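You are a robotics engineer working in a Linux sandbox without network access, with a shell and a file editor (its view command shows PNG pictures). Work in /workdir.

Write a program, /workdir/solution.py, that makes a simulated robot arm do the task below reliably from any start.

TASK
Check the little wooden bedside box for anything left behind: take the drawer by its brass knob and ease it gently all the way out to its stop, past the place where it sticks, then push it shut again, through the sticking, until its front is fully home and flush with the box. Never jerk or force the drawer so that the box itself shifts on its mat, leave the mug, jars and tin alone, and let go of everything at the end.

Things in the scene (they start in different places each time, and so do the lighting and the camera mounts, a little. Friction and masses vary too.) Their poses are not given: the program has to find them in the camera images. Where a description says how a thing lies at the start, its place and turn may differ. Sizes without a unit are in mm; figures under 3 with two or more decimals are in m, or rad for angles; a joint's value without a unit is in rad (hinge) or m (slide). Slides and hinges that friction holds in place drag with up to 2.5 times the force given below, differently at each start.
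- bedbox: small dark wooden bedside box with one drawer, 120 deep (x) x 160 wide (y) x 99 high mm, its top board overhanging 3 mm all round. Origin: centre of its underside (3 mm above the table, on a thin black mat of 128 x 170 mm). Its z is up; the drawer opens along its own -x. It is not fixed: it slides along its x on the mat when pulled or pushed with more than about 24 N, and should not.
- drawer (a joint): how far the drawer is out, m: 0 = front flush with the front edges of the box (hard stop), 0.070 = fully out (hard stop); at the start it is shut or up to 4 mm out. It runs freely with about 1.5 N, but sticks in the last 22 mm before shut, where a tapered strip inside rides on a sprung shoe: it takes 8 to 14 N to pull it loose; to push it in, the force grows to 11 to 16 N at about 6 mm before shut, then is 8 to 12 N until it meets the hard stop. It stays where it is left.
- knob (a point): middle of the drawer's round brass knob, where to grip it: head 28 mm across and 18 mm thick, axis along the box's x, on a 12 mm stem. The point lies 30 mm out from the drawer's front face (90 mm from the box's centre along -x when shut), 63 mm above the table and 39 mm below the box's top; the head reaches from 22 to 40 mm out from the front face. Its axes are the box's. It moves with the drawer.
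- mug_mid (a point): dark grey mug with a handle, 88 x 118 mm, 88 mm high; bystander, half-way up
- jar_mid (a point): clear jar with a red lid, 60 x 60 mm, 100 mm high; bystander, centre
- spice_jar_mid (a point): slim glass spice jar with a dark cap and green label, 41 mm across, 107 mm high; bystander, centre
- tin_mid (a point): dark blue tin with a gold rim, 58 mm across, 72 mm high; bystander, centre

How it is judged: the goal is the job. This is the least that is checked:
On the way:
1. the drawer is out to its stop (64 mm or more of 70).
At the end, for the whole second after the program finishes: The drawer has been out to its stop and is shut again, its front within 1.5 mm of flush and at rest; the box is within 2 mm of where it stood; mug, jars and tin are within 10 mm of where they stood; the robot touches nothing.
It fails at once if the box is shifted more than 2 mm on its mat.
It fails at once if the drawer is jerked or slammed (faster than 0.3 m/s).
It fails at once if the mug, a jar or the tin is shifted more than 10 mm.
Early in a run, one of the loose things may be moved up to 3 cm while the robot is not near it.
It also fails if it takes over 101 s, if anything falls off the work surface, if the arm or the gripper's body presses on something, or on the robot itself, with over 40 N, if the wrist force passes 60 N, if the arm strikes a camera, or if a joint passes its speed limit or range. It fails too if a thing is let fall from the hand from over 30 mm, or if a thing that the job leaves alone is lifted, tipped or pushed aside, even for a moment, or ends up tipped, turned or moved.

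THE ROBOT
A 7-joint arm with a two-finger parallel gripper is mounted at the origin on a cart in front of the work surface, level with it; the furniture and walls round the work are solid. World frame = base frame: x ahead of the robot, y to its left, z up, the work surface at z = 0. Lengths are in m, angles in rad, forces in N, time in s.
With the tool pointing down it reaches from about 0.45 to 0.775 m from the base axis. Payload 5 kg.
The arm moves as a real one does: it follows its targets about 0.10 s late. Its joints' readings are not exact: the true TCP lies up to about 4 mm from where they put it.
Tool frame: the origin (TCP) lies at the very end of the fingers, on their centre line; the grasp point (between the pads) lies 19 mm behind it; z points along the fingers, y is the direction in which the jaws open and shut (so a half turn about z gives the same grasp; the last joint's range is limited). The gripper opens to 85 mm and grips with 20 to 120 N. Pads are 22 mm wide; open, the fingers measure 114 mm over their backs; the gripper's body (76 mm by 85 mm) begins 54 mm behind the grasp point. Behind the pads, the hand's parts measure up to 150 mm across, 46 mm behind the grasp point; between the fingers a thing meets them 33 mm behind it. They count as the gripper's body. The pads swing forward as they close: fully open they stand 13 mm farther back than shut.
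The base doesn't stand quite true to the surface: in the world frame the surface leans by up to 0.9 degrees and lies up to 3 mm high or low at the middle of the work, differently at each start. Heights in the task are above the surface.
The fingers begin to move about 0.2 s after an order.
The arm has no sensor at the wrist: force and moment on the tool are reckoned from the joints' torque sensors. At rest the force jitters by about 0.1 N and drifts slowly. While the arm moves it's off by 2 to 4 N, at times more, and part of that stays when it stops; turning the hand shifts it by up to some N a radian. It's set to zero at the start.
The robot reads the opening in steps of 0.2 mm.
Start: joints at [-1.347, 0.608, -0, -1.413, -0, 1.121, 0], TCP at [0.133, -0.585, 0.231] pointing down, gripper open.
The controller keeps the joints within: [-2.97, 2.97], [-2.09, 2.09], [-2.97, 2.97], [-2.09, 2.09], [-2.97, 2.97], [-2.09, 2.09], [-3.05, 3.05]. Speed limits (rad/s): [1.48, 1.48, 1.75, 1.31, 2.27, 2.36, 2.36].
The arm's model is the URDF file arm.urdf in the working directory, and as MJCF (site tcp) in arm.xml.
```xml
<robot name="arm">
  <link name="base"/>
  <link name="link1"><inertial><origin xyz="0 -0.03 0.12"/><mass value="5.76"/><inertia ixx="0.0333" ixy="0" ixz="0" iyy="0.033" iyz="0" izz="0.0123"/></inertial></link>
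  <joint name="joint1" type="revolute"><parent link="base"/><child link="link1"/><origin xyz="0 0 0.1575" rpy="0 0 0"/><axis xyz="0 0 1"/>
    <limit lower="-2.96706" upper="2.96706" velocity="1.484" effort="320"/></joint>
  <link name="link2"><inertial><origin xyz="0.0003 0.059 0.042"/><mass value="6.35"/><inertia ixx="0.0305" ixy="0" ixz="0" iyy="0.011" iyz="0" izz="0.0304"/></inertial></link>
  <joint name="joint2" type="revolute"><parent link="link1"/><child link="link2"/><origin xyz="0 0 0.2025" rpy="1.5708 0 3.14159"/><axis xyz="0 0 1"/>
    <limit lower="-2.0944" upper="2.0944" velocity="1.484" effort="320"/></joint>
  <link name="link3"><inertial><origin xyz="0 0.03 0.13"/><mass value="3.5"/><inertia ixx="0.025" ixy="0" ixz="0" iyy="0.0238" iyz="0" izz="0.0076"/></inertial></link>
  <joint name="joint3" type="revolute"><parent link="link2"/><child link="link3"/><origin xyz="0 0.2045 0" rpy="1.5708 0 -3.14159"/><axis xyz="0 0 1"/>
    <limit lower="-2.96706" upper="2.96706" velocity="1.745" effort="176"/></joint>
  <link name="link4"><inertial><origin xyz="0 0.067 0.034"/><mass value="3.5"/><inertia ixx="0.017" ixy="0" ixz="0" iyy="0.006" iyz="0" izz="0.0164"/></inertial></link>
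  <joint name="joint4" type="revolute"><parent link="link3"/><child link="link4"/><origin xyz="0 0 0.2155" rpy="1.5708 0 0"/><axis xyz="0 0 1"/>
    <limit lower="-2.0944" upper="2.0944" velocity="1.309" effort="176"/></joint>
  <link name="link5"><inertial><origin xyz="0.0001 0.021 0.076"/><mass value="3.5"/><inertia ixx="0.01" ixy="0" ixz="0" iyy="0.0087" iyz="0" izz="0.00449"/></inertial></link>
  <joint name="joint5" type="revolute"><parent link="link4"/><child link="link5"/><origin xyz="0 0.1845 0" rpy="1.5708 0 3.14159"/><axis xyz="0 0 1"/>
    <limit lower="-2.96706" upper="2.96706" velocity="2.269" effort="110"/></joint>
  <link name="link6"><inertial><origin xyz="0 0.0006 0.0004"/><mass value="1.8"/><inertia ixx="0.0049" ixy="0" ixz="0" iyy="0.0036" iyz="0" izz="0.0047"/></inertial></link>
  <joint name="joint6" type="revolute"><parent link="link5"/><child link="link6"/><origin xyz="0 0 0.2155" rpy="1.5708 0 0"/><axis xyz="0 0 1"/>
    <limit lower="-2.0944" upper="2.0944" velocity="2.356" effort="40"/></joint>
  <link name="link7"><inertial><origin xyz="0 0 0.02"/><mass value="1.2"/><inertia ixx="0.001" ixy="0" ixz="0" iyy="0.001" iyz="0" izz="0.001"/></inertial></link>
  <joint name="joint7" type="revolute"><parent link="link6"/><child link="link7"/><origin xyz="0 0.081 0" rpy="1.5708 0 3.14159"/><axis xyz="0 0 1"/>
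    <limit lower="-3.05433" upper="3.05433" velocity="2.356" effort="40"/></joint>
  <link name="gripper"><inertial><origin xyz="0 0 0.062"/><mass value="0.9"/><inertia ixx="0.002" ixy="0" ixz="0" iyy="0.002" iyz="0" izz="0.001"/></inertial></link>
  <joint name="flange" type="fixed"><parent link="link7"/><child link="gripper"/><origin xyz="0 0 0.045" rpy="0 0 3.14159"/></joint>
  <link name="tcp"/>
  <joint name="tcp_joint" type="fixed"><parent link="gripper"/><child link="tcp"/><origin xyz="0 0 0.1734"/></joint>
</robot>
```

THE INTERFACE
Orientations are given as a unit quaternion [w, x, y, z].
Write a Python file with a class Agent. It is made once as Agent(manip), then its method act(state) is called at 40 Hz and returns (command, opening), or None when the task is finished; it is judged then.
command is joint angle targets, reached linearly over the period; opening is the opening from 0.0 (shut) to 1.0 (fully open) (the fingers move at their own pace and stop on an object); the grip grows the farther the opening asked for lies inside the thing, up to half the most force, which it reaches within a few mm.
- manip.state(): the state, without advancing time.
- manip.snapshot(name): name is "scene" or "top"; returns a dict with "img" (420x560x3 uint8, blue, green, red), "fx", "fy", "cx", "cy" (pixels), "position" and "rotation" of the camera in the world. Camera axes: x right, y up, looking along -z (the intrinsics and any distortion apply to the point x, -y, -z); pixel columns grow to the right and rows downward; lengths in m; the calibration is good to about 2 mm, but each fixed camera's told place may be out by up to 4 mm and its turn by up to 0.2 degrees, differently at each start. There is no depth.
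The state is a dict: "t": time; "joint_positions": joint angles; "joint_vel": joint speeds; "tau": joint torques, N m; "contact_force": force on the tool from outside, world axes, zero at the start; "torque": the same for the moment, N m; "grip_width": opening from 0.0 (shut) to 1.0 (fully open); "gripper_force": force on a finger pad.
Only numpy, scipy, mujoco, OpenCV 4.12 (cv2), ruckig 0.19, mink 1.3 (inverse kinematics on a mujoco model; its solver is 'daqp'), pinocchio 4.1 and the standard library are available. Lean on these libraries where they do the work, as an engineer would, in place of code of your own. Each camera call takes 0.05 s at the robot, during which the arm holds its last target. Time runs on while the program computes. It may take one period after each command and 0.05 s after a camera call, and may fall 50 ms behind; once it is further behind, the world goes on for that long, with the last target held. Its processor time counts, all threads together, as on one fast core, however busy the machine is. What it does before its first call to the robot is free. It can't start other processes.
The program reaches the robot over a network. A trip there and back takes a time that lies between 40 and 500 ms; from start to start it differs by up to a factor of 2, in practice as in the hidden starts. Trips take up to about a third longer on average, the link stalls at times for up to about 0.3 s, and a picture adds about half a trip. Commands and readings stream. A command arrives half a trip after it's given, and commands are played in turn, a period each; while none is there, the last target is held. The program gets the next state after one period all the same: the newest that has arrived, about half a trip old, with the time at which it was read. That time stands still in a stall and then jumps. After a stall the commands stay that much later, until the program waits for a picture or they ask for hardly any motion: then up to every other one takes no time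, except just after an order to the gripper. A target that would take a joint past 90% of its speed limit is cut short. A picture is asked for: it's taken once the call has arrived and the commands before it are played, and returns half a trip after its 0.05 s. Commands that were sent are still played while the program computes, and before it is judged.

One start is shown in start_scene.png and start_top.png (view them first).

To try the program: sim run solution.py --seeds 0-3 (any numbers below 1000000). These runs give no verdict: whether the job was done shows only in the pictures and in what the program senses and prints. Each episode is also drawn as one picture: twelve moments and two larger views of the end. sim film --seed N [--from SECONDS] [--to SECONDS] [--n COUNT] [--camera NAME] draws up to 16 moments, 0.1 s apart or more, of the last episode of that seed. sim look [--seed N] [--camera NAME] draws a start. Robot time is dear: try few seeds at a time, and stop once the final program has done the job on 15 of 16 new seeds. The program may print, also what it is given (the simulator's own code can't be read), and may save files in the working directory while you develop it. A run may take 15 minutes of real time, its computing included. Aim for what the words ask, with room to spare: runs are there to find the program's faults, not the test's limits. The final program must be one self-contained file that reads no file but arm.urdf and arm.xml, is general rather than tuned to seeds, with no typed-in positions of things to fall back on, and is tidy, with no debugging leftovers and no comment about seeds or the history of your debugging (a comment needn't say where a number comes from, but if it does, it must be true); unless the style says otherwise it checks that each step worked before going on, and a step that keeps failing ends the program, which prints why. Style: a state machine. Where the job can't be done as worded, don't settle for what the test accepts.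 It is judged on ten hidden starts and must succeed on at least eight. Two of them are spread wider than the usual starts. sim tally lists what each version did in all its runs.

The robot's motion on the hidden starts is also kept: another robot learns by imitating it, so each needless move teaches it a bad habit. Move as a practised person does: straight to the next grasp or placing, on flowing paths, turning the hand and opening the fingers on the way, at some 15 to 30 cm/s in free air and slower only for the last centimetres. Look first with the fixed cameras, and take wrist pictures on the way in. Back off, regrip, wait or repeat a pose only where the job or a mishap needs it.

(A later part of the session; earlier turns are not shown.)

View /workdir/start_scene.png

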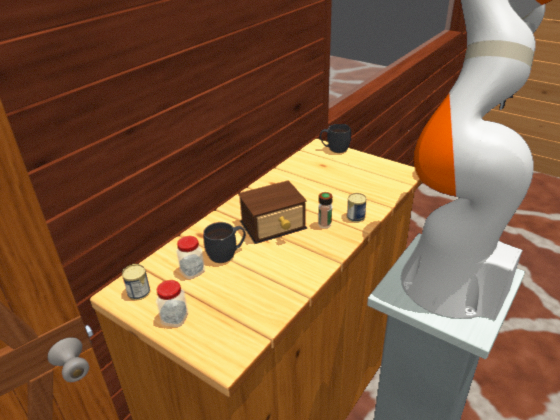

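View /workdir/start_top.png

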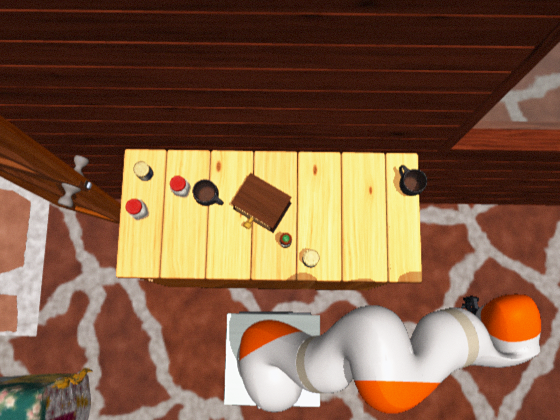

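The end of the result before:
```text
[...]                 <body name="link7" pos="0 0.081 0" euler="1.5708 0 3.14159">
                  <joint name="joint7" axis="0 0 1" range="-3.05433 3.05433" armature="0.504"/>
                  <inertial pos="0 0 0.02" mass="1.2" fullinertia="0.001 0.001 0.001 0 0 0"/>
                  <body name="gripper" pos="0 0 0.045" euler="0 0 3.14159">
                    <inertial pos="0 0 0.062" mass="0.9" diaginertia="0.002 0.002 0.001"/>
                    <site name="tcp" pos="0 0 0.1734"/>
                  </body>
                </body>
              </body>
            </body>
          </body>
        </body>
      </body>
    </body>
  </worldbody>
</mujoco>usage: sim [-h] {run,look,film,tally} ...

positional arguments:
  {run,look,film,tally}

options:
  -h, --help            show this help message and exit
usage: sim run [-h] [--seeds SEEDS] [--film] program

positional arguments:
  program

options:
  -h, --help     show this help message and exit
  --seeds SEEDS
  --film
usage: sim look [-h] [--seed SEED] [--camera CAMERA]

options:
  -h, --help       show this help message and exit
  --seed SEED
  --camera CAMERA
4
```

```bash
cd /workdir; for s in 1 2 3; do sim look --seed $s; done; sim look --seed 1 --camera top; sim film --help; ls -la pics
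```

```text
picture: /workdir/pics/look_1.png
picture: /workdir/pics/look_2.png
picture: /workdir/pics/look_3.png
picture: /workdir/pics/look_4.png
usage: sim film [-h] [--seed SEED] [--from START] [--to STOP] [--n N]
                [--camera CAMERA]

options:
  -h, --help       show this help message and exit
  --seed SEED
  --from START
  --to STOP
  --n N
  --camera CAMERA
total 1512
drwxr-xr-x 2 agent agent   4096 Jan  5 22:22 .
drwxr-xr-x 3 agent agent   4096 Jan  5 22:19 ..
-rw-r--r-- 1 agent agent 376767 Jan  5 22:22 look_1.png
-rw-r--r-- 1 agent agent 380544 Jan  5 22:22 look_2.png
-rw-r--r-- 1 agent agent 379332 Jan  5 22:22 look_3.png
-rw-r--r-- 1 agent agent 398165 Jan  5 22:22 look_4.png
```

```bash
cd /workdir; mkdir -p dev; cat > dev/grab.py <<'E'
import pickle, time, os, numpy as np
class Agent:
    def __init__(s, m):
        s.m=m
    def act(s, st):
        d={n:s.m.snapshot(n) for n in ("scene","top")}
        d['state']=st
        k=len([f for f in os.listdir('/workdir/dev') if f.startswith('snap')])
        fn='/workdir/dev/snap_%d.pkl'%(time.time_ns())
        pickle.dump(d,open(fn,'wb'))
        print(fn, st, s.m.state()['t'])
        for n in ("scene","top"): print({k:v for k,v in d[n].items() if k!='img'})
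        return None
E
time sim run dev/grab.py --seeds 0-1; ls pics dev
```

```bash
cd /workdir; python -c "
import cv2,numpy as np
a=[cv2.imread(f'pics/look_{i}.png') for i in (1,2,3,4)]
print(a[0].shape)
cv2.imwrite('dev/m.png',np.vstack([np.hstack(a[:2]),np.hstack(a[2:])]))"
```

View /workdir/dev/m.png

```text
seed 0: ran (2.53 s)
  peaks (forces smoothed over 0.04 s; joint_speed as a share of its limit): {'wrist_N': 0.02, 'joint_speed': 0.0}
  printed:
    /workdir/dev/snap_1799187927357871586.pkl {'t': 0.0, 'joint_positions': array([-1.34700419e+00,  6.07797779e-01,  8.10105592e-06, -1.41319806e+00,
           -1.33778086e-07,  1.12058977e+00,  8.09914176e-06]), 'joint_vel': array([-7.48671756e-04, -1.72027210e-04, -6.56132067e-04, -1.72843450e-04,
            4.21514757e-04,  8.60722460e-04,  3.46946461e-05]), 'tau': array([-1.17374776e-01, -5.78550793e+01, -4.77859236e-01,  2.39830224e+01,
           -6.51855987e-01, -6.70461707e-03,  3.85234348e-02]), 'contact_force': array([0., 0., 0.]), 'torque': array([-0.00217942, -0.00140973, -0.00327819]), 'gripper_force': 0.0, 'grip_width': 1.0011475409836064} 1.0333
    {'fx': 493.06884252981024, 'fy': 493.06884252981024, 'cx': 290.7605987083586, 'cy': 206.6201029361199, 'position': array([-0.20210988,  0.96265595,  0.86889544]), 'rotation': array([-0.24701164, -0.14466231,  0.44473859,  0.84868466])}
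    {'fx': 546.2442147577909, 'fy': 546.2442147577909, 'cx': 272.5179351032077, 'cy': 211.90863601343918, 'position': array([0.15332393, 0.00508471, 1.88622925]), 'rotation': array([ 0.70526657,  0.0678386 , -0.06319785, -0.70285349])}
seed 1: ran (3.08 s)
  peaks (forces smoothed over 0.04 s; joint_speed as a share of its limit): {'wrist_N': 0.04, 'joint_speed': 0.0}
  printed:
    /workdir/dev/snap_1799187927411945497.pkl {'t': 0.0, 'joint_positions': array([-1.34699909e+00,  6.07802578e-01,  9.24267318e-07, -1.41320309e+00,
            1.35055173e-06,  1.12060340e+00, -2.14909747e-06]), 'joint_vel': array([-5.78788852e-04, -2.82080866e-04,  5.87093141e-04,  4.05832816e-05,
            5.02589995e-04,  5.00526390e-06,  2.24111909e-04]), 'tau': array([ 6.97150517e-01, -5.80242723e+01, -7.49188961e-02,  2.39459421e+01,
           -5.77911761e-01,  2.57707211e-02,  3.79216685e-02]), 'contact_force': array([0., 0., 0.]), 'torque': array([ 0.00323495, -0.00740143,  0.00218979]), 'gripper_force': 0.0, 'grip_width': 1.0011475409836064} 1.5333
    {'fx': 493.06884252981024, 'fy': 493.06884252981024, 'cx': 290.7605987083586, 'cy': 206.6201029361199, 'position': array([-0.17626914,  0.98838782,  0.86990942]), 'rotation': array([-0.27064347, -0.13911005,  0.44559272,  0.84193089])}
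    {'fx': 546.2442147577909, 'fy': 546.2442147577909, 'cx': 272.5179351032077, 'cy': 211.90863601343918, 'position': array([0.17846512, 0.01093289, 1.88429515]), 'rotation': array([-0.69828026, -0.05343629,  0.05656538,  0.71158246])}
2 run
dev:
grab.py
snap_1799187927357871586.pkl
snap_1799187927411945497.pkl

pics:
look_1.png
look_2.png
look_3.png
look_4.png

real	0m3.444s
user	0m0.016s
sys	0m0.012s
```

```text
(420, 560, 3)
```

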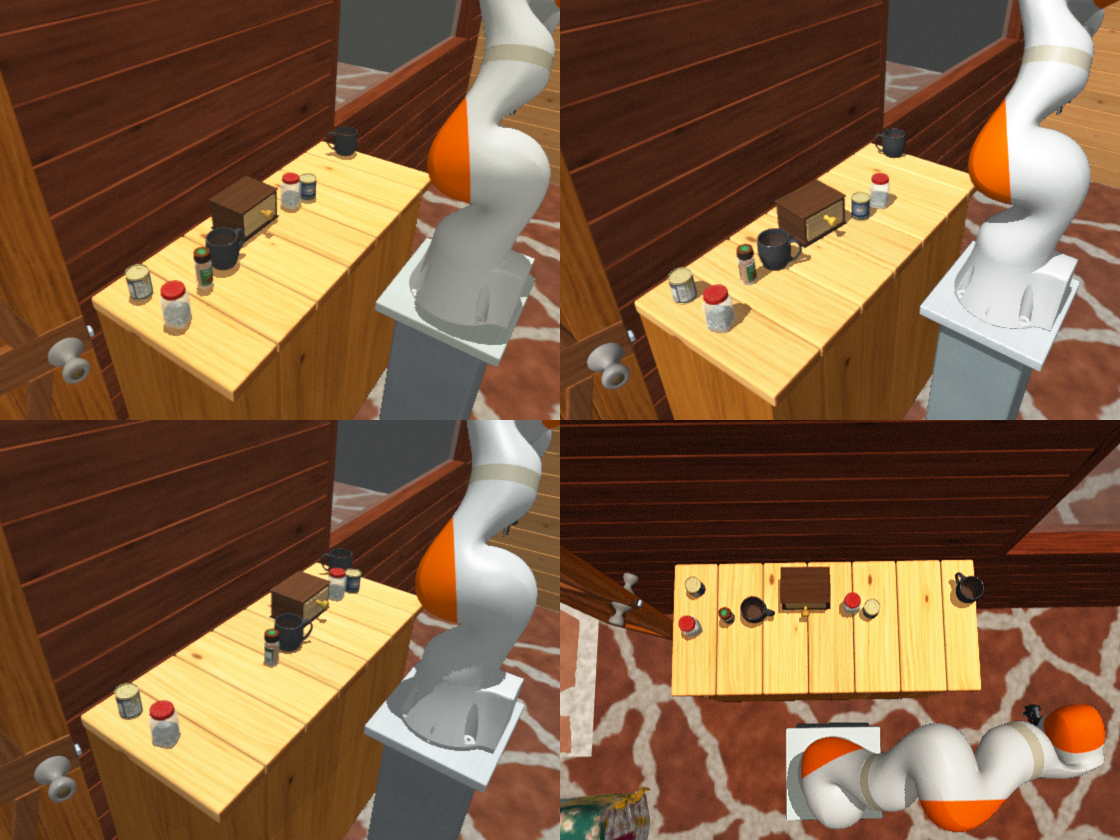

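```bash
cd /workdir; mv dev/snap_*586.pkl dev/s0.pkl; mv dev/snap_*497.pkl dev/s1.pkl; sim run dev/grab.py --seeds 2-19 > dev/o.txt; python - <<'E'
import re,os,pickle,cv2,numpy as np
t=open('dev/o.txt').read()
for s,f in re.findall(r'seed (\d+):.*?(/workdir/dev/snap_\d+.pkl)',t,re.S): os.rename(f,f'dev/s{s}.pkl')
print(re.findall(r'ran \(.*?\)',t))
ims=[pickle.load(open(f'dev/s{s}.pkl','rb'))['top']['img'][125:305,100:440] for s in range(20)]
cv2.imwrite('dev/m.png',cv2.resize(np.vstack([np.hstack(ims[i:i+4]) for i in range(0,20,4)]),None,fx=1.4,fy=1.4,interpolation=cv2.INTER_CUBIC))
E
```

View /workdir/dev/m.png

```text
['ran (3.11 s)', 'ran (2.98 s)', 'ran (3.04 s)', 'ran (2.72 s)', 'ran (2.64 s)', 'ran (2.93 s)', 'ran (3.41 s)', 'ran (2.84 s)', 'ran (2.73 s)', 'ran (3.13 s)', 'ran (2.56 s)', 'ran (3.08 s)', 'ran (3.06 s)', 'ran (2.79 s)', 'ran (2.82 s)', 'ran (2.96 s)', 'ran (3.18 s)', 'ran (2.62 s)']
```

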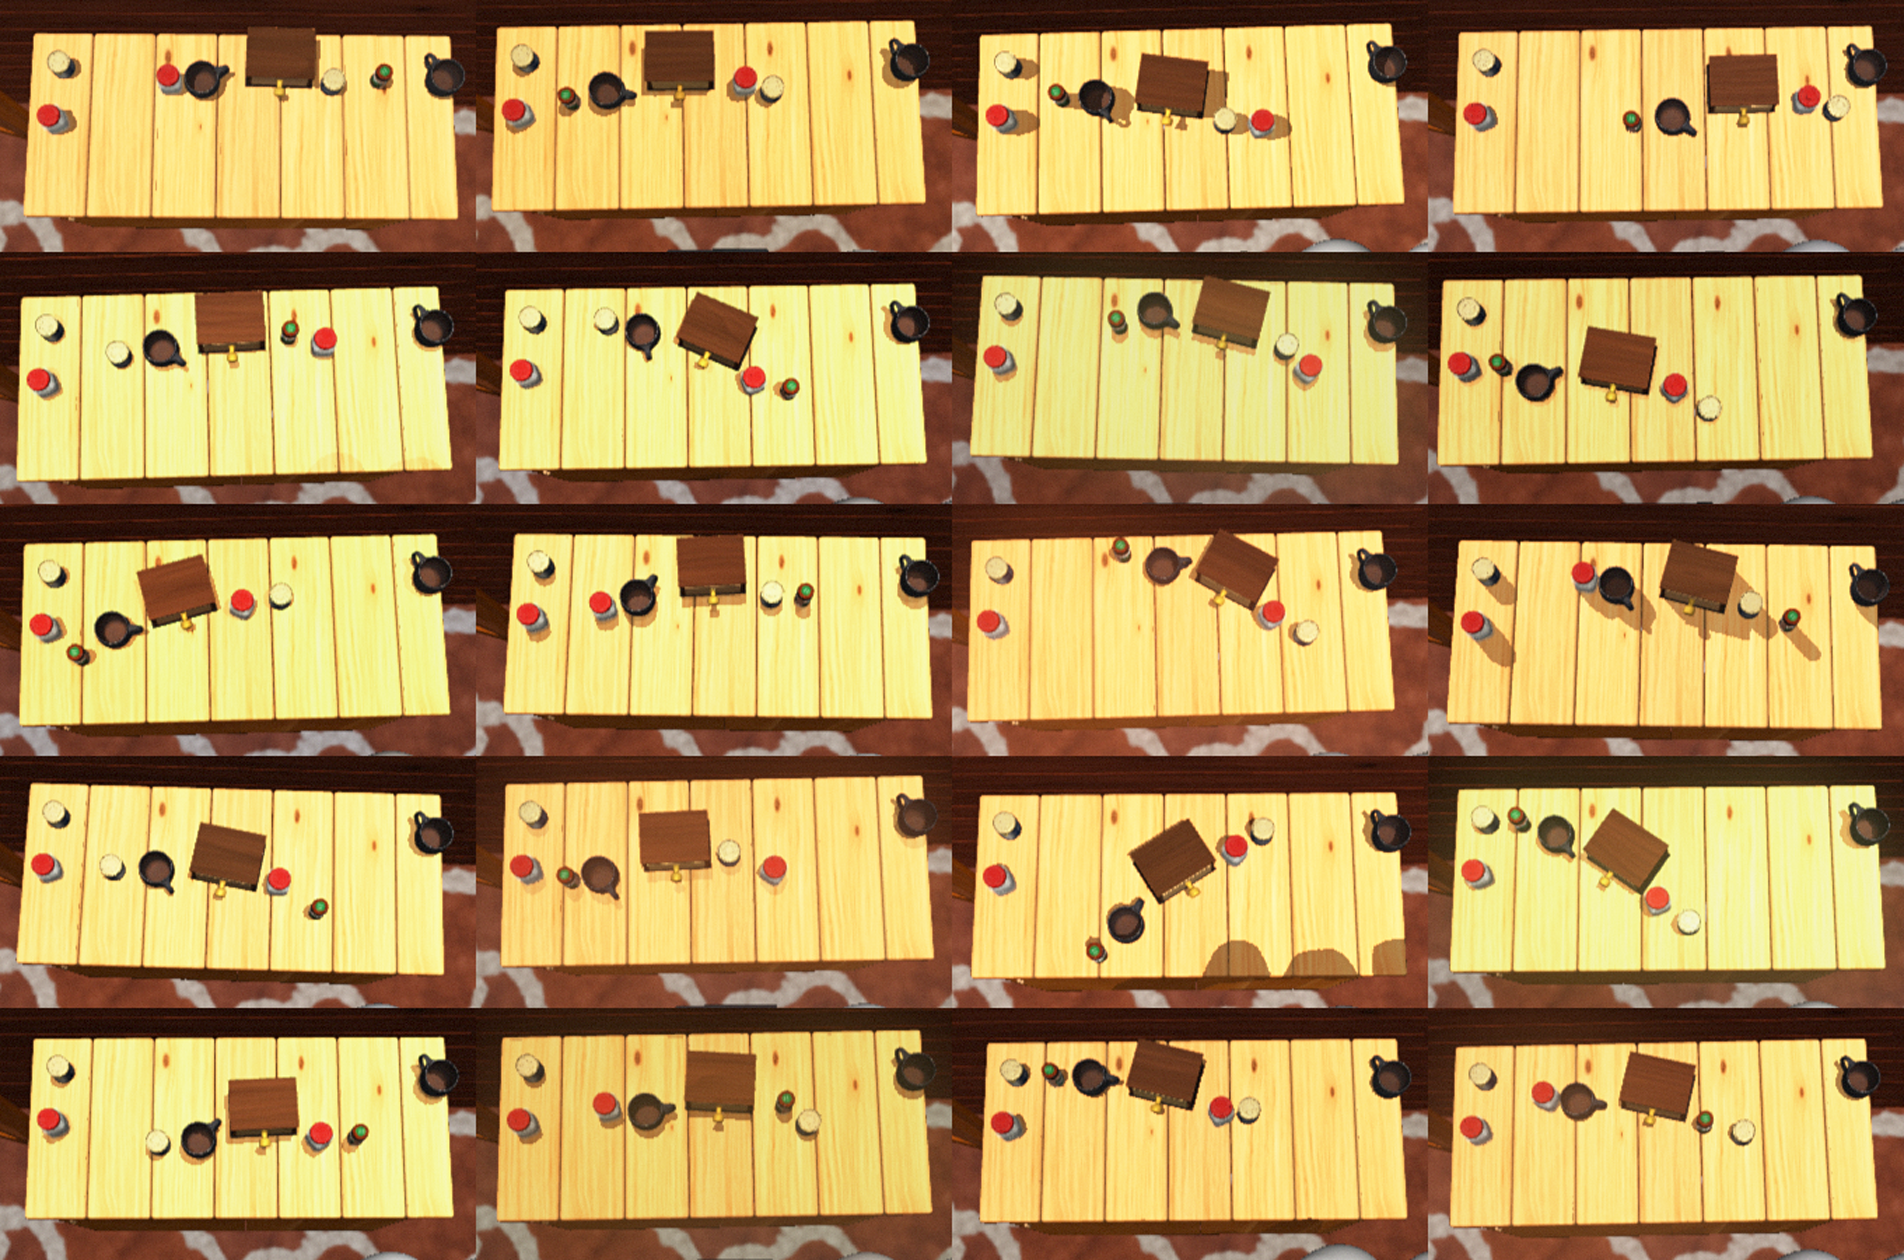

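```bash
cd /workdir; cat > dev/common.py <<'E'
import pickle,cv2,numpy as np
from scipy.spatial.transform import Rotation as Rot
def load(s): return pickle.load(open(f'/workdir/dev/s{s}.pkl','rb'))
def RR(c): return Rot.from_quat(np.roll(c['rotation'],-1)).as_matrix()@np.diag([1,-1,-1])
def proj(c,P):
    p=(np.atleast_2d(P)-c['position'])@RR(c); return np.c_[c['fx']*p[:,0]/p[:,2]+c['cx'],c['fy']*p[:,1]/p[:,2]+c['cy']]
def back(c,u,v,z):
    d=RR(c)@[(u-c['cx'])/c['fx'],(v-c['cy'])/c['fy'],1]; return c['position']+d*(z-c['position'][2])/d[2]
E
python - <<'E'
import sys; sys.path.insert(0,'dev')
from common import *
rows=[]
for s,(u,v) in {0:(282,52),5:(718-476,328-252),11:(1700-1428,572-504),14:(1172-952,855-756),3:(1742-1428,78),13:(675-476,835-756)}.items():
    d=load(s); P=back(d['top'],u/1.4+100,v/1.4+125,.102); print(s,P)
    r=[]
    for n,h in (('top',45),('scene',55)):
        a,b=proj(d[n],P-[0.02,0,.04])[0].astype(int)
        r.append(cv2.resize(d[n]['img'][b-h:b+h,a-h:a+h],(480,480),interpolation=cv2.INTER_NEAREST))
    rows.append(np.hstack(r))
cv2.imwrite('dev/m.png',np.vstack([np.hstack(rows[i:i+2]) for i in (0,2,4)]))
d=load(0)
for u,v in [(35,34),(450,38),(25,216),(458,218)]: print(back(d['top'],u/1.4+100,v/1.4+125,0))
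E
```

View /workdir/dev/m.png

```text
0 [ 0.65971247 -0.07951697  0.102     ]
5 [ 0.59155352 -0.00162532  0.102     ]
11 [ 0.61977332 -0.06275984  0.102     ]
14 [0.54323745 0.06108625 0.102     ]
3 [ 0.57258034 -0.1705625   0.102     ]
13 [0.56928187 0.11022537 0.102     ]
[0.73511484 0.54979132 0.        ]
[ 0.72669352 -0.51413351  0.        ]
[0.27009368 0.54932838 0.        ]
[ 0.26906437 -0.51253123  0.        ]
```

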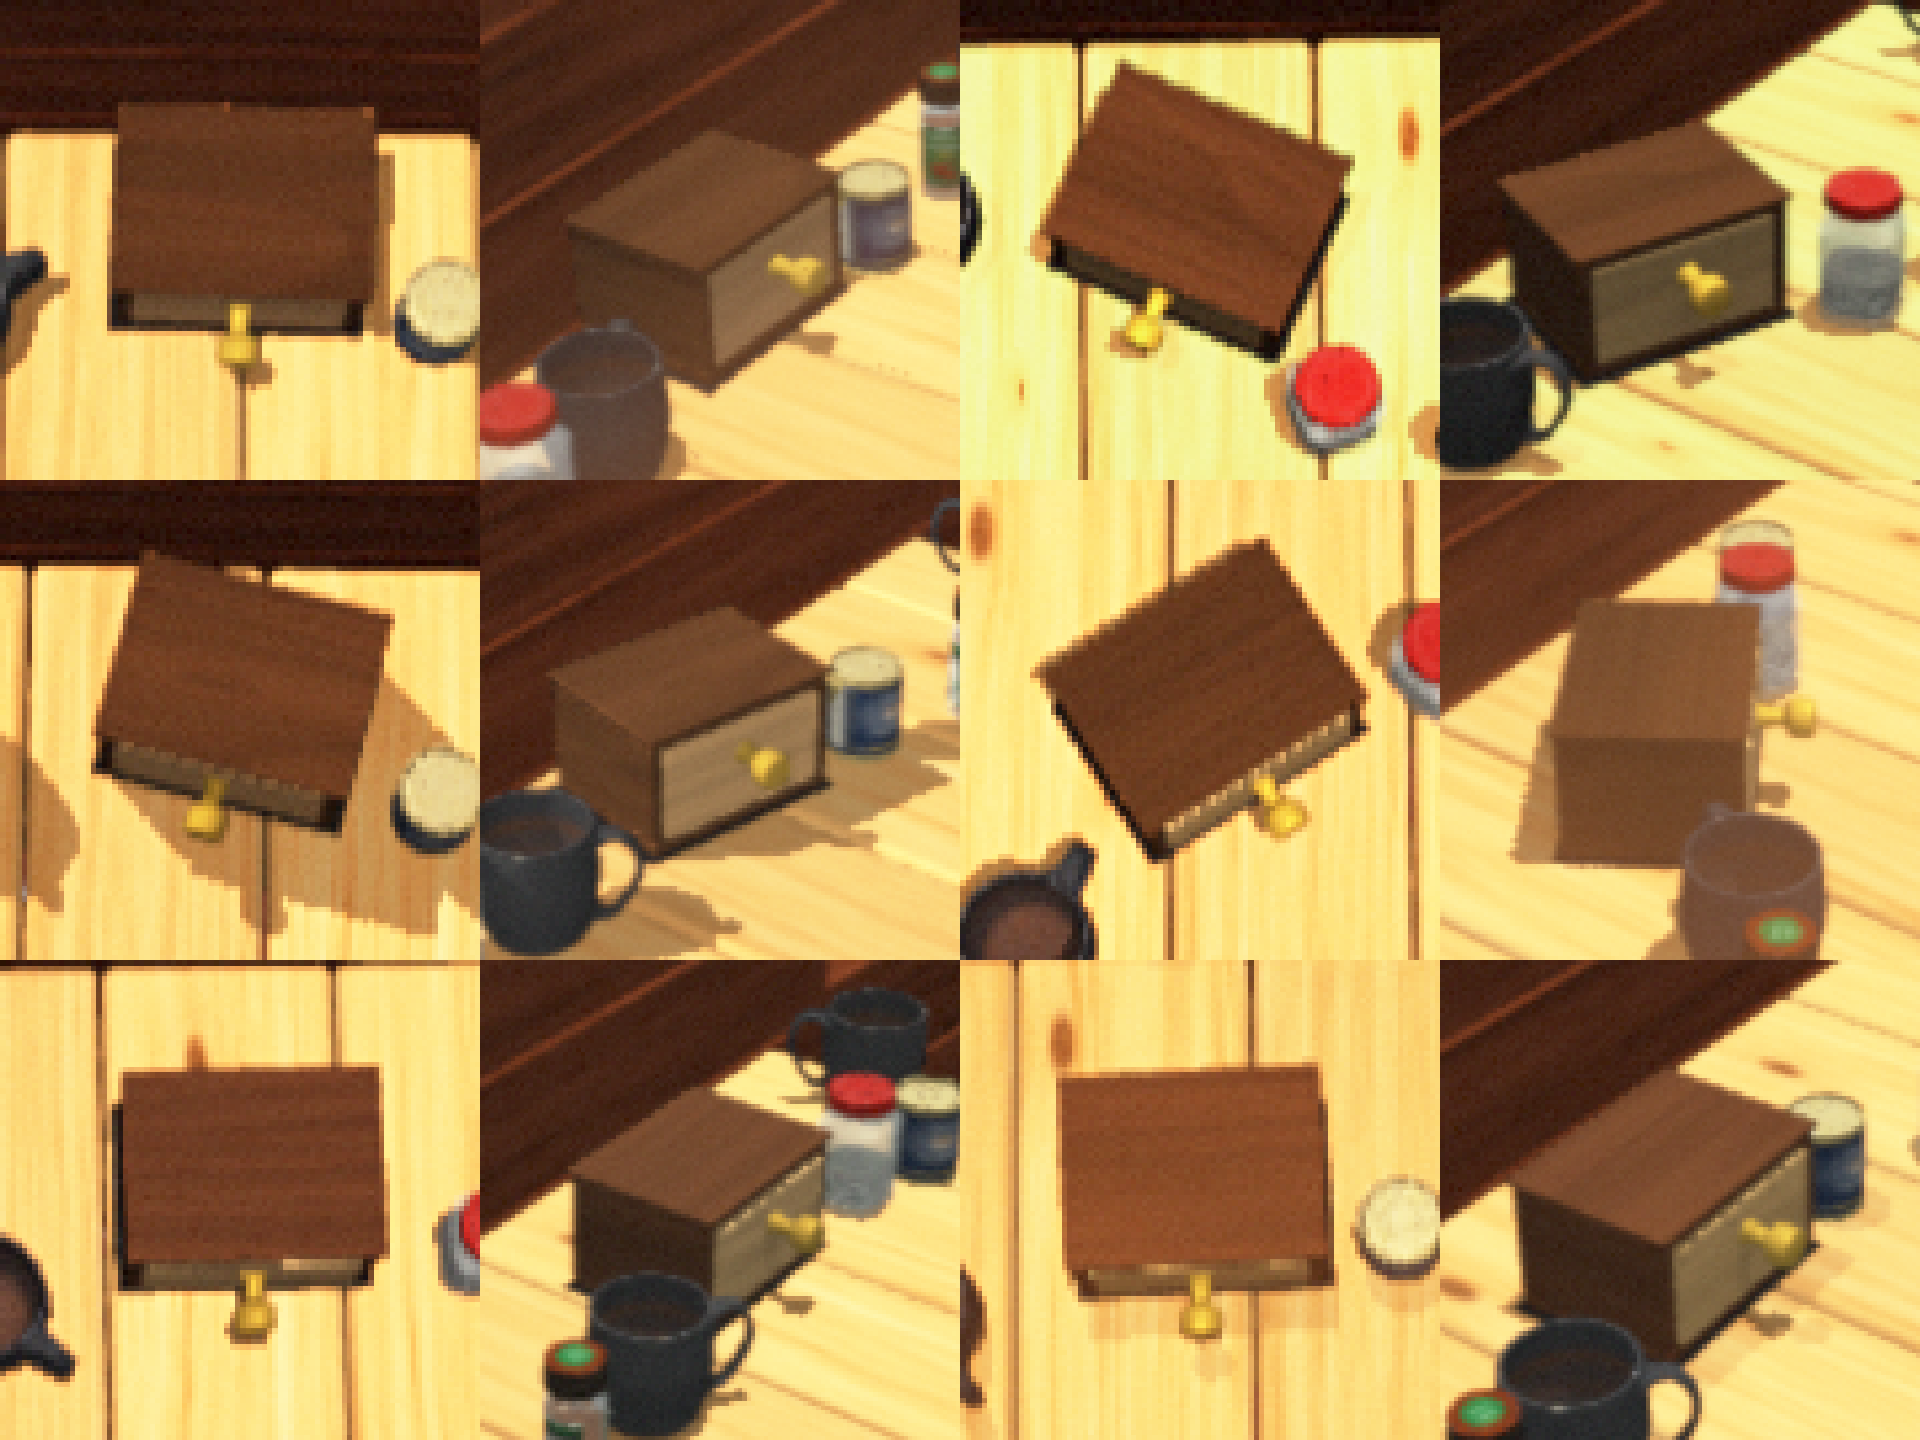

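```bash
cd /workdir; cat > dev/vis.py <<'E'
import cv2
import numpy as np
from scipy.ndimage import map_coordinates
from scipy.optimize import least_squares
from scipy.spatial.transform import Rotation

# The box, in its own frame, with heights above the table.
BOARD_HALF = np.array([0.063, 0.083])
BOARD_Z = 0.102
KNOB_SHUT = np.array([-0.090, 0.0, 0.063])


class Camera:
    """A picture with its pinhole model."""

    def __init__(self, shot):
        self.img = shot["img"].astype(np.float32)
        self.focal = np.array([shot["fx"], shot["fy"]])
        self.centre = np.array([shot["cx"], shot["cy"]])
        self.position = np.asarray(shot["position"])
        self.axes = Rotation.from_quat(np.roll(shot["rotation"], -1)).as_matrix() * [1, -1, -1]

    def project(self, points):
        p = (points - self.position) @ self.axes
        return self.centre + self.focal * p[..., :2] / p[..., 2:]

    def colours(self, pixels):
        """Colours at a 2-D array of pixel positions."""
        return cv2.remap(self.img, pixels.astype(np.float32), None, cv2.INTER_LINEAR)


def turn(axis, angle):
    return Rotation.from_euler(axis, angle).as_matrix()


def search_box(top):
    """Rough (x, y, yaw) of the brown board with bright table beside and before it."""
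    cell = 0.004
    xs, ys = np.arange(0.2, 0.92, cell), np.arange(-0.65, 0.65, cell)
    plane = np.stack([*np.meshgrid(xs, ys, indexing="ij"), np.full((len(xs), len(ys)), BOARD_Z)], -1)
    blue, green, red = cv2.split(cv2.blur(top.colours(top.project(plane)), (2, 2)))
    level = np.percentile(green, 85)
    table = (green > 0.58 * level).astype(np.float32)
    wood = ((green > 0.14 * level) & (table == 0) & (red > 1.2 * green) & (red > 1.45 * blue)).astype(np.float32)
    span = np.arange(-36, 37) * cell
    grid = np.stack(np.meshgrid(span, span, indexing="ij"), -1)
    best = (0.0, None)
    for yaw in np.radians(np.arange(-72, 73, 4)):
        local = grid @ turn("z", yaw)[:2, :2]
        outside = (np.abs(local) - BOARD_HALF).max(-1)
        board = (outside < 0).astype(np.float32)
        rim = ((outside > 0) & (outside < 0.025)).astype(np.float32)
        board, rim = board / board.sum(), rim / rim.sum()
        score = cv2.filter2D(wood, -1, board - 0.5 * rim) * np.minimum(1.0, 2.5 * cv2.filter2D(table, -1, rim))
        i, j = np.unravel_index(score.argmax(), score.shape)
        if score[i, j] > best[0]:
            best = (score[i, j], (xs[i], ys[j], yaw))
    return best


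def board_outline(per_side=24):
    """Points along the top board's edges, and the edges' directions."""
    corners = np.c_[BOARD_HALF * [[1, 1], [-1, 1], [-1, -1], [1, -1]], np.full(4, BOARD_Z)]
    sides = np.roll(corners, -1, 0) - corners
    share = np.linspace(0.06, 0.94, per_side)[:, None]
    return np.vstack([c + share * s for c, s in zip(corners, sides)]), np.repeat(sides, per_side, 0)


def edge_offsets(camera, pixels, normals, reach):
    """How far along each normal, in pixels, the nearest clear colour edge lies, and its weight."""
    steps = np.arange(-reach - 1.0, reach + 1.01, 0.125)
    profile = np.sqrt(camera.colours(pixels[:, None] + steps[:, None] * normals[:, None]))
    slope = np.linalg.norm(gaussian_filter1d(profile, 4.0, axis=1, order=1, mode="nearest"), axis=2) / 0.125
    rows = np.arange(len(pixels))
    peaks = (slope >= np.roll(slope, 1, 1)) & (slope > np.roll(slope, -1, 1)) & (np.abs(steps) <= reach)
    merit = peaks * np.minimum(slope, 1.5)
    pick = (merit * np.exp(-(steps / reach) ** 2)).argmax(1)
    return steps[pick], merit[rows, pick] / 1.5

from scipy.ndimage import gaussian_filter1d
def fit_box(cameras, rough):
    """Fit the board's outline to the edges in all pictures.

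    The unknowns are the box's place, yaw and lean, and a small image shift per
    camera that takes up the error in its mount.
    """
    points, directions = board_outline()
    spread = np.r_[np.inf, np.inf, 0.002, 0.007, 0.007, np.inf, np.ones(2 * len(cameras))]

    def pose(p):
        return p[:3], turn("xyz", p[3:6])

    def pixels(p, k, local):
        origin, axes = pose(p)
        return cameras[k].project(origin + local @ axes.T) + p[6 + 2 * k:8 + 2 * k]

    def misfit(p, edges):
        return [((pixels(p, k, points) - found) * normals).sum(1) for k, (found, normals, _) in enumerate(edges)]

    def residuals(p, edges):
        soft = [weight * np.arcsinh(m / 0.3) for m, (_, _, weight) in zip(misfit(p, edges), edges)]
        return np.concatenate([0.5 * np.concatenate(soft), p / spread])

    p = np.r_[rough[:2], 0.0, 0.0, 0.0, rough[2], np.zeros(2 * len(cameras))]
    for reach in (5.0, 3.5, 2.0, 1.2, 1.0):
        edges = []
        for k, camera in enumerate(cameras):
            at = pixels(p, k, points)
            along = pixels(p, k, points + 0.01 * directions) - at
            normals = along[:, ::-1] * [-1, 1] / np.linalg.norm(along, axis=1, keepdims=True)
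            offset, weight = edge_offsets(camera, at, normals, reach)
            edges.append((at + offset[:, None] * normals, normals, weight))
        p = least_squares(residuals, p, args=(edges,), x_scale="jac", max_nfev=12).x
    support = [np.mean((np.abs(m) < 0.7) & (e[2] > 0.15)) for m, e in zip(misfit(p, edges), edges)]
    return p, support, edges, [pixels(p,k,points) for k in range(len(cameras))]
E
cat > dev/tv.py <<'E'
import sys,time; sys.path.insert(0,'dev')
from common import *; from vis import *
np.set_printoptions(precision=2,suppress=True,linewidth=200)
cv2.setNumThreads(1)
T=[]
for s in range(20):
    d=load(s); cams=[Camera(d['top']),Camera(d['scene'])]
    t=time.process_time(); sc,r=search_box(cams[0]); t1=time.process_time()
    p,sup,edges,px=fit_box(cams,r); t2=time.process_time()
    a=fit_box(cams[:1],r)[0]; b=fit_box(cams[1:],p[[0,1,5]])[0]
    out=p[:3]+turn('z',p[5])@[-.16,0,0]
    print(s,'%.2f'%sc,p[:3]*1e3,np.degrees(p[3:6]),p[6:],np.array(sup),'dyaw',np.degrees([r[2]-p[5],a[5]-p[5],b[5]-p[5]]),'rout %.3f'%np.hypot(*out[:2]),'t %.2f %.2f'%(t1-t,t2-t1))
    for k,n in enumerate(('top','scene')):
        c=px[k].mean(0).astype(int)-48; im=cv2.resize(d[n]['img'][c[1]:c[1]+96,c[0]:c[0]+96],None,fx=2.5,fy=2.5,interpolation=cv2.INTER_CUBIC)
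        for q in px[k]: u,v=np.round((q-c+.5)*2.5-.5).astype(int); cv2.circle(im,(u,v),0,(0,255,0),-1)
        T.append(im)
cv2.imwrite('dev/m.png',np.vstack([np.hstack(T[i:i+8]) for i in range(0,40,8)]))
E
python dev/tv.py
```

View /workdir/dev/m.png

```text
0 0.85 [654.25 -76.11   0.08] [ 0.27 -0.6  -1.86] [-0.26 -1.94  1.26  1.13] [0.93 0.76] dyaw [ 5.86 -0.19  1.09] rout 0.499 t 0.17 0.06
1 0.87 [196.62 350.48  -0.84] [ 0.01 -0.01 -0.44] [ 0.6   0.12 -0.29  0.44] [0.65 0.33] dyaw [ 0.44  0.05 -1.06] rout 0.354 t 0.17 0.06
2 0.82 [198.76 361.43  -0.21] [ 0.   -0.   -0.42] [-0.12 -0.49  0.28  0.17] [0.54 0.53] dyaw [ 0.42 -0.13  0.5 ] rout 0.365 t 0.16 0.06
3 0.89 [ 573.3  -170.85   -1.57] [ 0.28 -0.32  0.8 ] [ 0.6   1.02 -0.94 -0.09] [0.96 0.97] dyaw [-4.8  -3.53 -0.09] rout 0.448 t 0.16 0.05
4 0.88 [634.83  22.75   0.2 ] [-0.14 -0.64  1.85] [ 0.66 -0.09 -0.51 -0.58] [0.96 0.91] dyaw [-1.85 -0.47  1.44] rout 0.475 t 0.17 0.06
5 0.89 [596.33   3.2   -1.63] [  0.42   0.33 -24.59] [ 0.11  0.2  -0.26  0.97] [0.93 0.77] dyaw [ 0.59 -0.17  0.49] rout 0.456 t 0.16 0.05
6 0.84 [636.16 -89.46  -0.09] [ -0.02  -0.46 -13.15] [ 0.49 -0.03 -0.44 -0.21] [0.84 0.76] dyaw [ 1.15 -0.39  1.32] rout 0.483 t 0.16 0.05
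7 0.90 [509.2  107.04  -1.72] [  0.66   0.12 -10.89] [-0.9  -0.44  0.74  0.69] [0.96 1.  ] dyaw [ 2.89  0.05 -0.24] rout 0.378 t 0.15 0.04
8 0.89 [584.6  156.28  -0.14] [-0.01 -0.3  14.72] [ 0.49  0.58 -0.67 -0.75] [0.92 0.97] dyaw [-2.72 -0.44  0.47] rout 0.445 t 0.16 0.06
9 0.86 [640.57  39.42  -2.61] [-0.3   0.48  3.77] [ 0.09 -0.72  0.79  1.38] [0.94 0.98] dyaw [-3.77  0.02 -0.15] rout 0.482 t 0.16 0.04
10 0.85 [ 201.77 -354.32   -0.44] [-0.1  -0.04  0.35] [ 0.54  1.05 -1.04 -0.03] [0.56 0.58] dyaw [-0.35  0.03  2.78] rout 0.358 t 0.17 0.05
11 0.85 [624.31 -57.4   -1.35] [ -0.21   0.24 -14.37] [ 0.79  0.87 -0.87  0.32] [0.94 0.99] dyaw [2.37 0.02 0.06] rout 0.470 t 0.15 0.05
12 0.91 [536.79  33.12   1.5 ] [ -0.08  -0.09 -10.18] [-0.28 -0.13  0.12 -0.51] [0.83 0.98] dyaw [-1.82  0.13 -0.1 ] rout 0.384 t 0.16 0.05
13 0.91 [564.61 113.51   0.27] [0.37 0.27 2.1 ] [-0.08 -0.22  0.19  0.51] [0.84 0.96] dyaw [ 1.9   0.12 -0.11] rout 0.419 t 0.16 0.05
14 0.89 [542.6   59.67  -0.96] [-0.06 -0.03 32.53] [-0.56  0.36  0.01 -0.03] [0.93 0.92] dyaw [-0.53 -0.02 -0.08] rout 0.409 t 0.16 0.05
15 0.92 [548.88 115.27  -1.9 ] [  0.54   0.37 -35.04] [-1.06  0.15  0.32  0.8 ] [0.95 0.93] dyaw [-0.96  0.03 -0.14] rout 0.466 t 0.14 0.05
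16 0.89 [535.72 -41.31  -1.17] [-0.19  0.54  2.27] [ 0.79  0.7  -0.7   0.97] [0.97 0.99] dyaw [-2.27  0.1   0.04] rout 0.379 t 0.17 0.04
17 0.87 [588.95   1.89  -0.14] [ 0.45 -0.37 -4.  ] [ 0.25  0.31 -0.56  0.17] [0.98 0.72] dyaw [-0.   -0.09 -0.61] rout 0.430 t 0.17 0.06
18 0.87 [194.5  367.02   0.53] [-0.01 -0.01 -0.37] [-0.35 -0.05  0.15 -0.29] [0.56 0.25] dyaw [ 0.37  0.04 -1.26] rout 0.370 t 0.17 0.06
19 0.89 [600.01  30.86  -0.87] [  0.41  -0.19 -13.47] [-1.01 -0.14  0.49 -0.2 ] [0.77 0.98] dyaw [ 1.47 -0.27  0.12] rout 0.450 t 0.16 0.05
```

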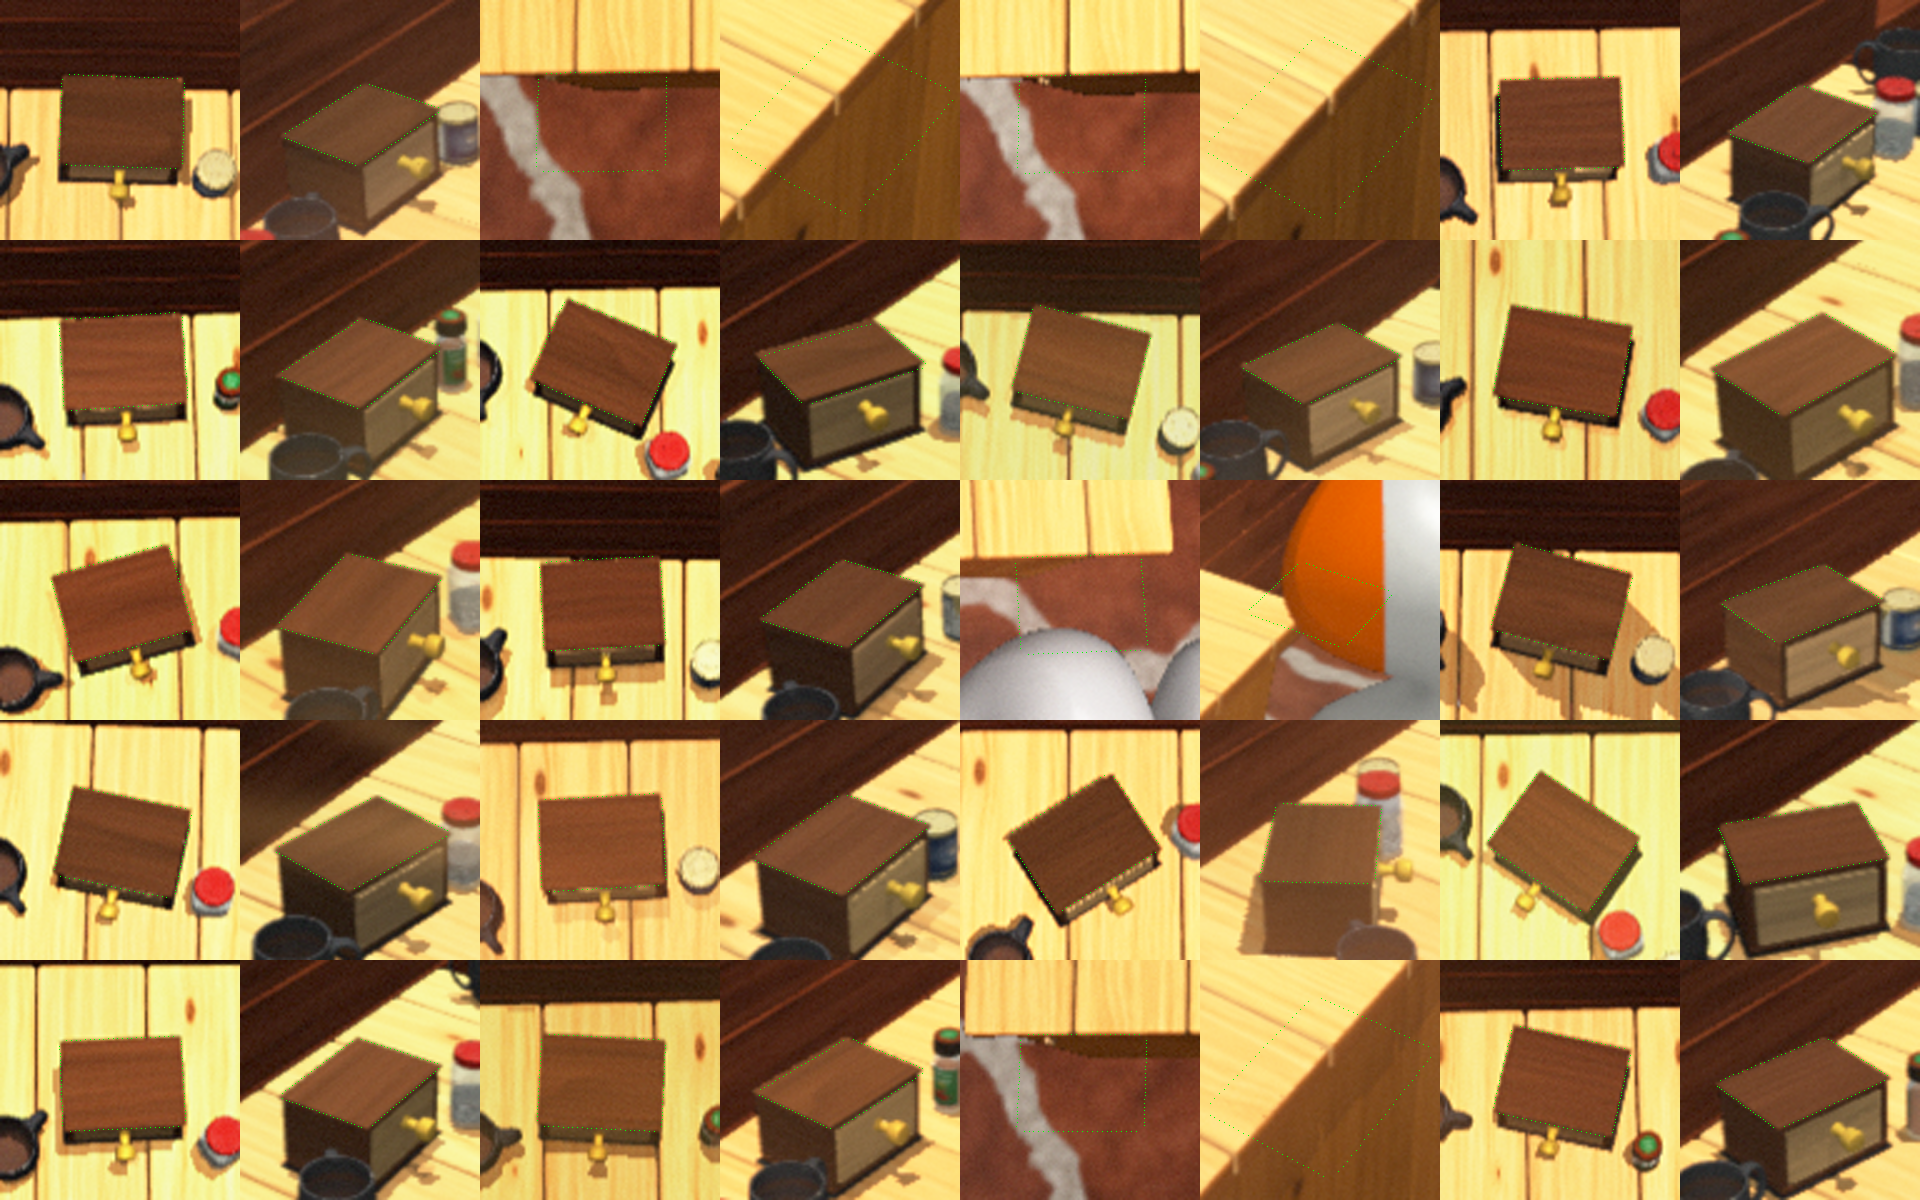

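```bash
cd /workdir; python - <<'E'
t=open('dev/vis.py').read()
t=t.replace('''    span = np.arange(-36''','''    yellow = ((table > 0) & (green > 1.15 * blue)).astype(np.uint8)
    outlines, _ = cv2.findContours(cv2.morphologyEx(yellow, cv2.MORPH_CLOSE, np.ones((5, 5))),
                                   cv2.RETR_EXTERNAL, cv2.CHAIN_APPROX_SIMPLE)
    on_table = cv2.fillConvexPoly(np.zeros_like(table), cv2.convexHull(max(outlines, key=cv2.contourArea)), 1.0)
    span = np.arange(-36''').replace("score = cv2.filter2D(wood","score = on_table * cv2.filter2D(wood").replace("-72, 73, 4","-72, 73, 3")
t=t.replace('''    merit = peaks * np.minimum(slope, 1.5)
''','''    middle = pixels.mean(0)
    board = np.sqrt(np.median(camera.colours(middle + np.linspace(0.5, 0.75, 5)[:, None, None] * (pixels - middle)), 0))
    unlike = np.linalg.norm(np.sqrt(camera.colours(line - 1.3 * normals[:, None])) - board[:, None], axis=2)
    merit = peaks * np.minimum(slope, 1.5) / (1 + (unlike / 1.5) ** 4)
''').replace("profile = np.sqrt(camera.colours(pixels[:, None] + steps[:, None] * normals[:, None]))","line = pixels[:, None] + steps[:, None] * normals[:, None]\n    profile = np.sqrt(camera.colours(line))")
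t=t.replace("            offset, weight =","            assert ((at-at.mean(0))*normals).sum()>0\n            offset, weight =").replace("(5.0, 3.5, 2.0, 1.2, 1.0)","(6.0, 5.0, 3.5, 2.0, 1.5)")
open('dev/vis.py','w').write(t)
E
python dev/tv.py
cat > dev/probe_tail.py <<'E'

import mujoco, pickle, time
from scipy.spatial.transform import Slerp
class Agent:
    def __init__(s,m):
        s.m=m; s.M=mujoco.MjModel.from_xml_path('arm.xml'); s.D=mujoco.MjData(s.M); s.g=s.run(); s.log=[]; s.ph=0; s.at=np.zeros(3); cv2.setNumThreads(1)
    def fk(s,q):
        s.D.qpos[:]=q; mujoco.mj_kinematics(s.M,s.D); mujoco.mj_comPos(s.M,s.D); return s.D.site_xpos[0].copy(), s.D.site_xmat[0].reshape(3,3).copy()
    def ik(s,p,R):
        q=s.q.copy(); J=np.zeros((6,7)); I=[0,1,3,4,5,6]
        for _ in range(4):
            a,B=s.fk(q); mujoco.mj_jacSite(s.M,s.D,J[:3],J[3:],0)
            q[I]+=np.linalg.solve(J[:,I],np.r_[p-a,Rotation.from_matrix(R@B.T).as_rotvec()])
        s.q=q; return q
    def act(s,st):
        s.st=st; r=next(s.g,None)
        if r is None: pickle.dump(s.log,open('/workdir/dev/probe.pkl','wb')); return
        s.log.append(np.r_[st['t'],s.ph,s.at,(s.fk(st['joint_positions'])[0]-s.G)@s.A,st['contact_force']@s.A,st['grip_width']*.085,r[1]*.085,st['gripper_force'],st['torque']@s.A]); return r
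    def run(s):
        s.q=s.st['joint_positions'].copy()
        cams=[Camera(s.m.snapshot(n)) for n in('top','scene')]
        p=fit_box(cams,search_box(cams[0])[1])[0]; A=s.A=turn('xyz',p[3:6])
        p0,R0=s.fk(s.q); print(R0.round(2))
        R=A@turn('y',-0.15)@np.diag([-1,1,-1])
        if (turn('z',1.347)@R0)[0,0]>0: R=R@turn('z',np.pi)
        G=s.G=p[:3]+A@(KNOB_SHUT-[.003,0,0])+R[:,2]*.014
        cyl=lambda p:np.array([np.hypot(*p[:2]),np.arctan2(p[1],p[0]),p[2]])
        U=G-R[:,2]*.12; sl=Slerp([0,1],Rotation.from_matrix([R0,R])); sm=lambda u:u*u*(3-2*u)
        for u in sm(np.linspace(0,1,130)):
            r,f,z=cyl(p0)+(cyl(U)-cyl(p0))*u; yield s.ik(np.array([r*np.cos(f),r*np.sin(f),z]),sl(u).as_matrix()),.05/.085
        s.ph=1
        for u in sm(np.linspace(0,1,70)): yield s.ik(U+(G-U)*u,R),.05/.085
        c=lambda:(s.ik(G+A@s.at,R),w/.085); w=.05; s.ph=2
        for _ in range(40): yield c()
        F0=s.st['contact_force'].copy(); F=lambda:(s.st['contact_force']-F0)@A; s.ph=3
        for _ in range(400):
            if abs(F()[1])<4: w-=.005/40
            s.at[1]+=np.clip(F()[1],-15,15)*1e-4/40
            yield c()
            if w<.021: break
        for _ in range(20): yield c()
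        s.ph=4
        for ax in (1,2):
          for v in (1,-1,-1,1):
            for _ in range(20): s.at[ax]+=v*.0007/20; yield c()
        s.ph=5
        while s.at[0]>-.074:
            x=-s.at[0]; s.at[0]-=(.002 if x<.004 else .008 if x<.024 else .02 if x<.062 else .0015)/40
            s.at[1:]+=np.clip(F()[1:],-15,15)*4e-5/40
            yield c()
            if x>.064 and F()[0]>9: break
        s.ph=6
        for _ in range(30): yield c()
        x0=s.at[0]; s.ph=7
        while s.at[0]<x0+.075:
            x=s.at[0]-x0; s.at[0]+=(.003 if x<.003 else .02 if x<.046 else .008 if x<.066 else .001)/40
            s.at[1:]+=np.clip(F()[1:],-15,15)*4e-5/40
            yield c()
            if x>.068 and F()[0]<-17: break
        s.ph=8
        for _ in range(30): yield c()
        s.ph=9
        for _ in range(50): w=min(.05,w+.02/40); yield c()
        for u in sm(np.linspace(0,1,40)): yield s.ik(G+A@s.at+(U-G)*u,R),.05/.085
E
cat dev/vis.py dev/probe_tail.py > dev/probe.py; sim run dev/probe.py --seeds 4; python -c "import matplotlib"
```

```text
0 0.84 [655.73 -76.95  -0.22] [ 0.26  0.16 -2.18] [-0.51 -1.19  1.11  1.16] [0.85 0.99] dyaw [ 2.18  0.14 -0.38] rout 0.501 t 0.20 0.04
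1 0.83 [621.67  90.92  -0.95] [ 0.34  0.76 -0.85] [-0.03  0.82 -0.41  0.63] [0.99 1.  ] dyaw [0.85 0.   0.02] rout 0.471 t 0.20 0.04
2 0.80 [571.61  59.45  -2.94] [ 0.44 -0.21 -9.23] [ 0.34 -0.39 -0.04  1.55] [0.93 0.97] dyaw [ 0.23 -0.31  0.37] rout 0.422 t 0.20 0.04
3 0.89 [ 573.21 -170.83   -1.49] [ 0.27 -0.33  0.77] [ 0.62  1.03 -0.96 -0.09] [0.95 0.97] dyaw [-3.77  0.24 -0.08] rout 0.448 t 0.20 0.05
4 0.88 [637.53  21.06  -0.37] [-0.21  0.52  1.71] [ 0.25  1.22 -0.82 -0.46] [0.96 0.99] dyaw [-1.71 -0.26  0.23] rout 0.478 t 0.20 0.04
5 0.90 [600.67   2.62  -1.05] [  0.53   0.26 -24.54] [-0.03  1.36 -1.1  -0.04] [0.94 0.99] dyaw [-2.46 -0.39  0.48] rout 0.460 t 0.19 0.04
6 0.84 [638.06 -90.4   -0.2 ] [ -0.01   0.48 -13.52] [ 0.13  0.85 -0.55 -0.17] [0.91 0.99] dyaw [-1.48  0.    0.04] rout 0.485 t 0.19 0.04
7 0.90 [509.25 107.    -1.77] [  0.68   0.13 -10.91] [-0.92 -0.45  0.76  0.7 ] [0.96 0.99] dyaw [ 1.91 -0.01 -0.22] rout 0.378 t 0.20 0.05
8 0.89 [586.53 154.74  -0.85] [-0.06  0.41 14.32] [ 0.14  1.4  -0.73 -0.54] [0.95 0.99] dyaw [0.68 0.06 0.  ] rout 0.447 t 0.20 0.05
9 0.86 [640.5   39.49  -2.62] [-0.28  0.48  3.79] [ 0.09 -0.68  0.76  1.37] [0.94 0.98] dyaw [-3.79  0.09 -0.11] rout 0.482 t 0.20 0.04
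10 0.84 [ 623.49 -124.38   -0.64] [  0.46   0.35 -30.27] [-0.45  0.2  -0.05  0.34] [0.82 0.98] dyaw [-2.73 -0.35  0.3 ] rout 0.487 t 0.20 0.06
11 0.85 [624.23 -57.38  -1.32] [ -0.22   0.24 -14.38] [ 0.8   0.87 -0.88  0.32] [0.94 0.99] dyaw [2.38 0.05 0.06] rout 0.470 t 0.19 0.05
12 0.91 [537.03  33.07   1.19] [ -0.1   -0.09 -10.2 ] [-0.34 -0.11  0.19 -0.57] [0.79 0.98] dyaw [-1.8   0.14 -0.1 ] rout 0.384 t 0.20 0.04
13 0.90 [564.96 113.35  -0.36] [0.34 0.29 1.98] [-0.3  -0.17  0.28  0.38] [0.72 0.95] dyaw [ 1.02 -0.13 -0.02] rout 0.419 t 0.21 0.04
14 0.89 [542.71  59.3   -1.45] [-0.06  0.09 32.49] [-0.51  0.54 -0.   -0.09] [0.88 0.9 ] dyaw [-2.49  0.06 -0.06] rout 0.409 t 0.20 0.05
15 0.92 [548.85 115.19  -1.93] [  0.54   0.38 -35.  ] [-1.11  0.18  0.32  0.79] [0.94 0.94] dyaw [-1.    0.04 -0.16] rout 0.466 t 0.20 0.05
16 0.89 [535.92 -41.35  -1.22] [-0.18  0.51  2.3 ] [ 0.8   0.69 -0.69  0.96] [0.96 0.99] dyaw [-2.3   0.05 -0.07] rout 0.379 t 0.21 0.05
17 0.86 [592.47   2.33   0.07] [ 0.56  0.09 -4.31] [ 0.35  1.51 -1.24 -0.18] [1.   0.97] dyaw [ 1.31  0.31 -0.28] rout 0.433 t 0.20 0.04
18 0.84 [625.49  86.46  -0.64] [  0.41  -0.25 -14.94] [-1.08 -0.17  0.57 -0.49] [0.93 0.99] dyaw [-0.06 -0.04  0.03] rout 0.488 t 0.20 0.05
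19 0.89 [599.96  30.89  -0.85] [  0.41  -0.17 -13.48] [-0.98 -0.15  0.49 -0.2 ] [0.76 0.98] dyaw [ 1.48 -0.21  0.1 ] rout 0.450 t 0.20 0.04
seed 4: ran (52.13 s, 0.22 s of it while the program computed)
  peaks (forces smoothed over 0.04 s; joint_speed as a share of its limit): {'wrist_N': 32.92, 'joint_speed': 0.43}
  printed:
    [[ 0.22 -0.98  0.  ]
     [-0.98 -0.22  0.  ]
     [-0.   -0.   -1.  ]]
seed 4 drawn, picture: /workdir/pics/film_21_4.png
1 run
Traceback (most recent call last):
  File "<string>", line 1, in <module>
    import matplotlib
ModuleNotFoundError: No module named 'matplotlib'
```

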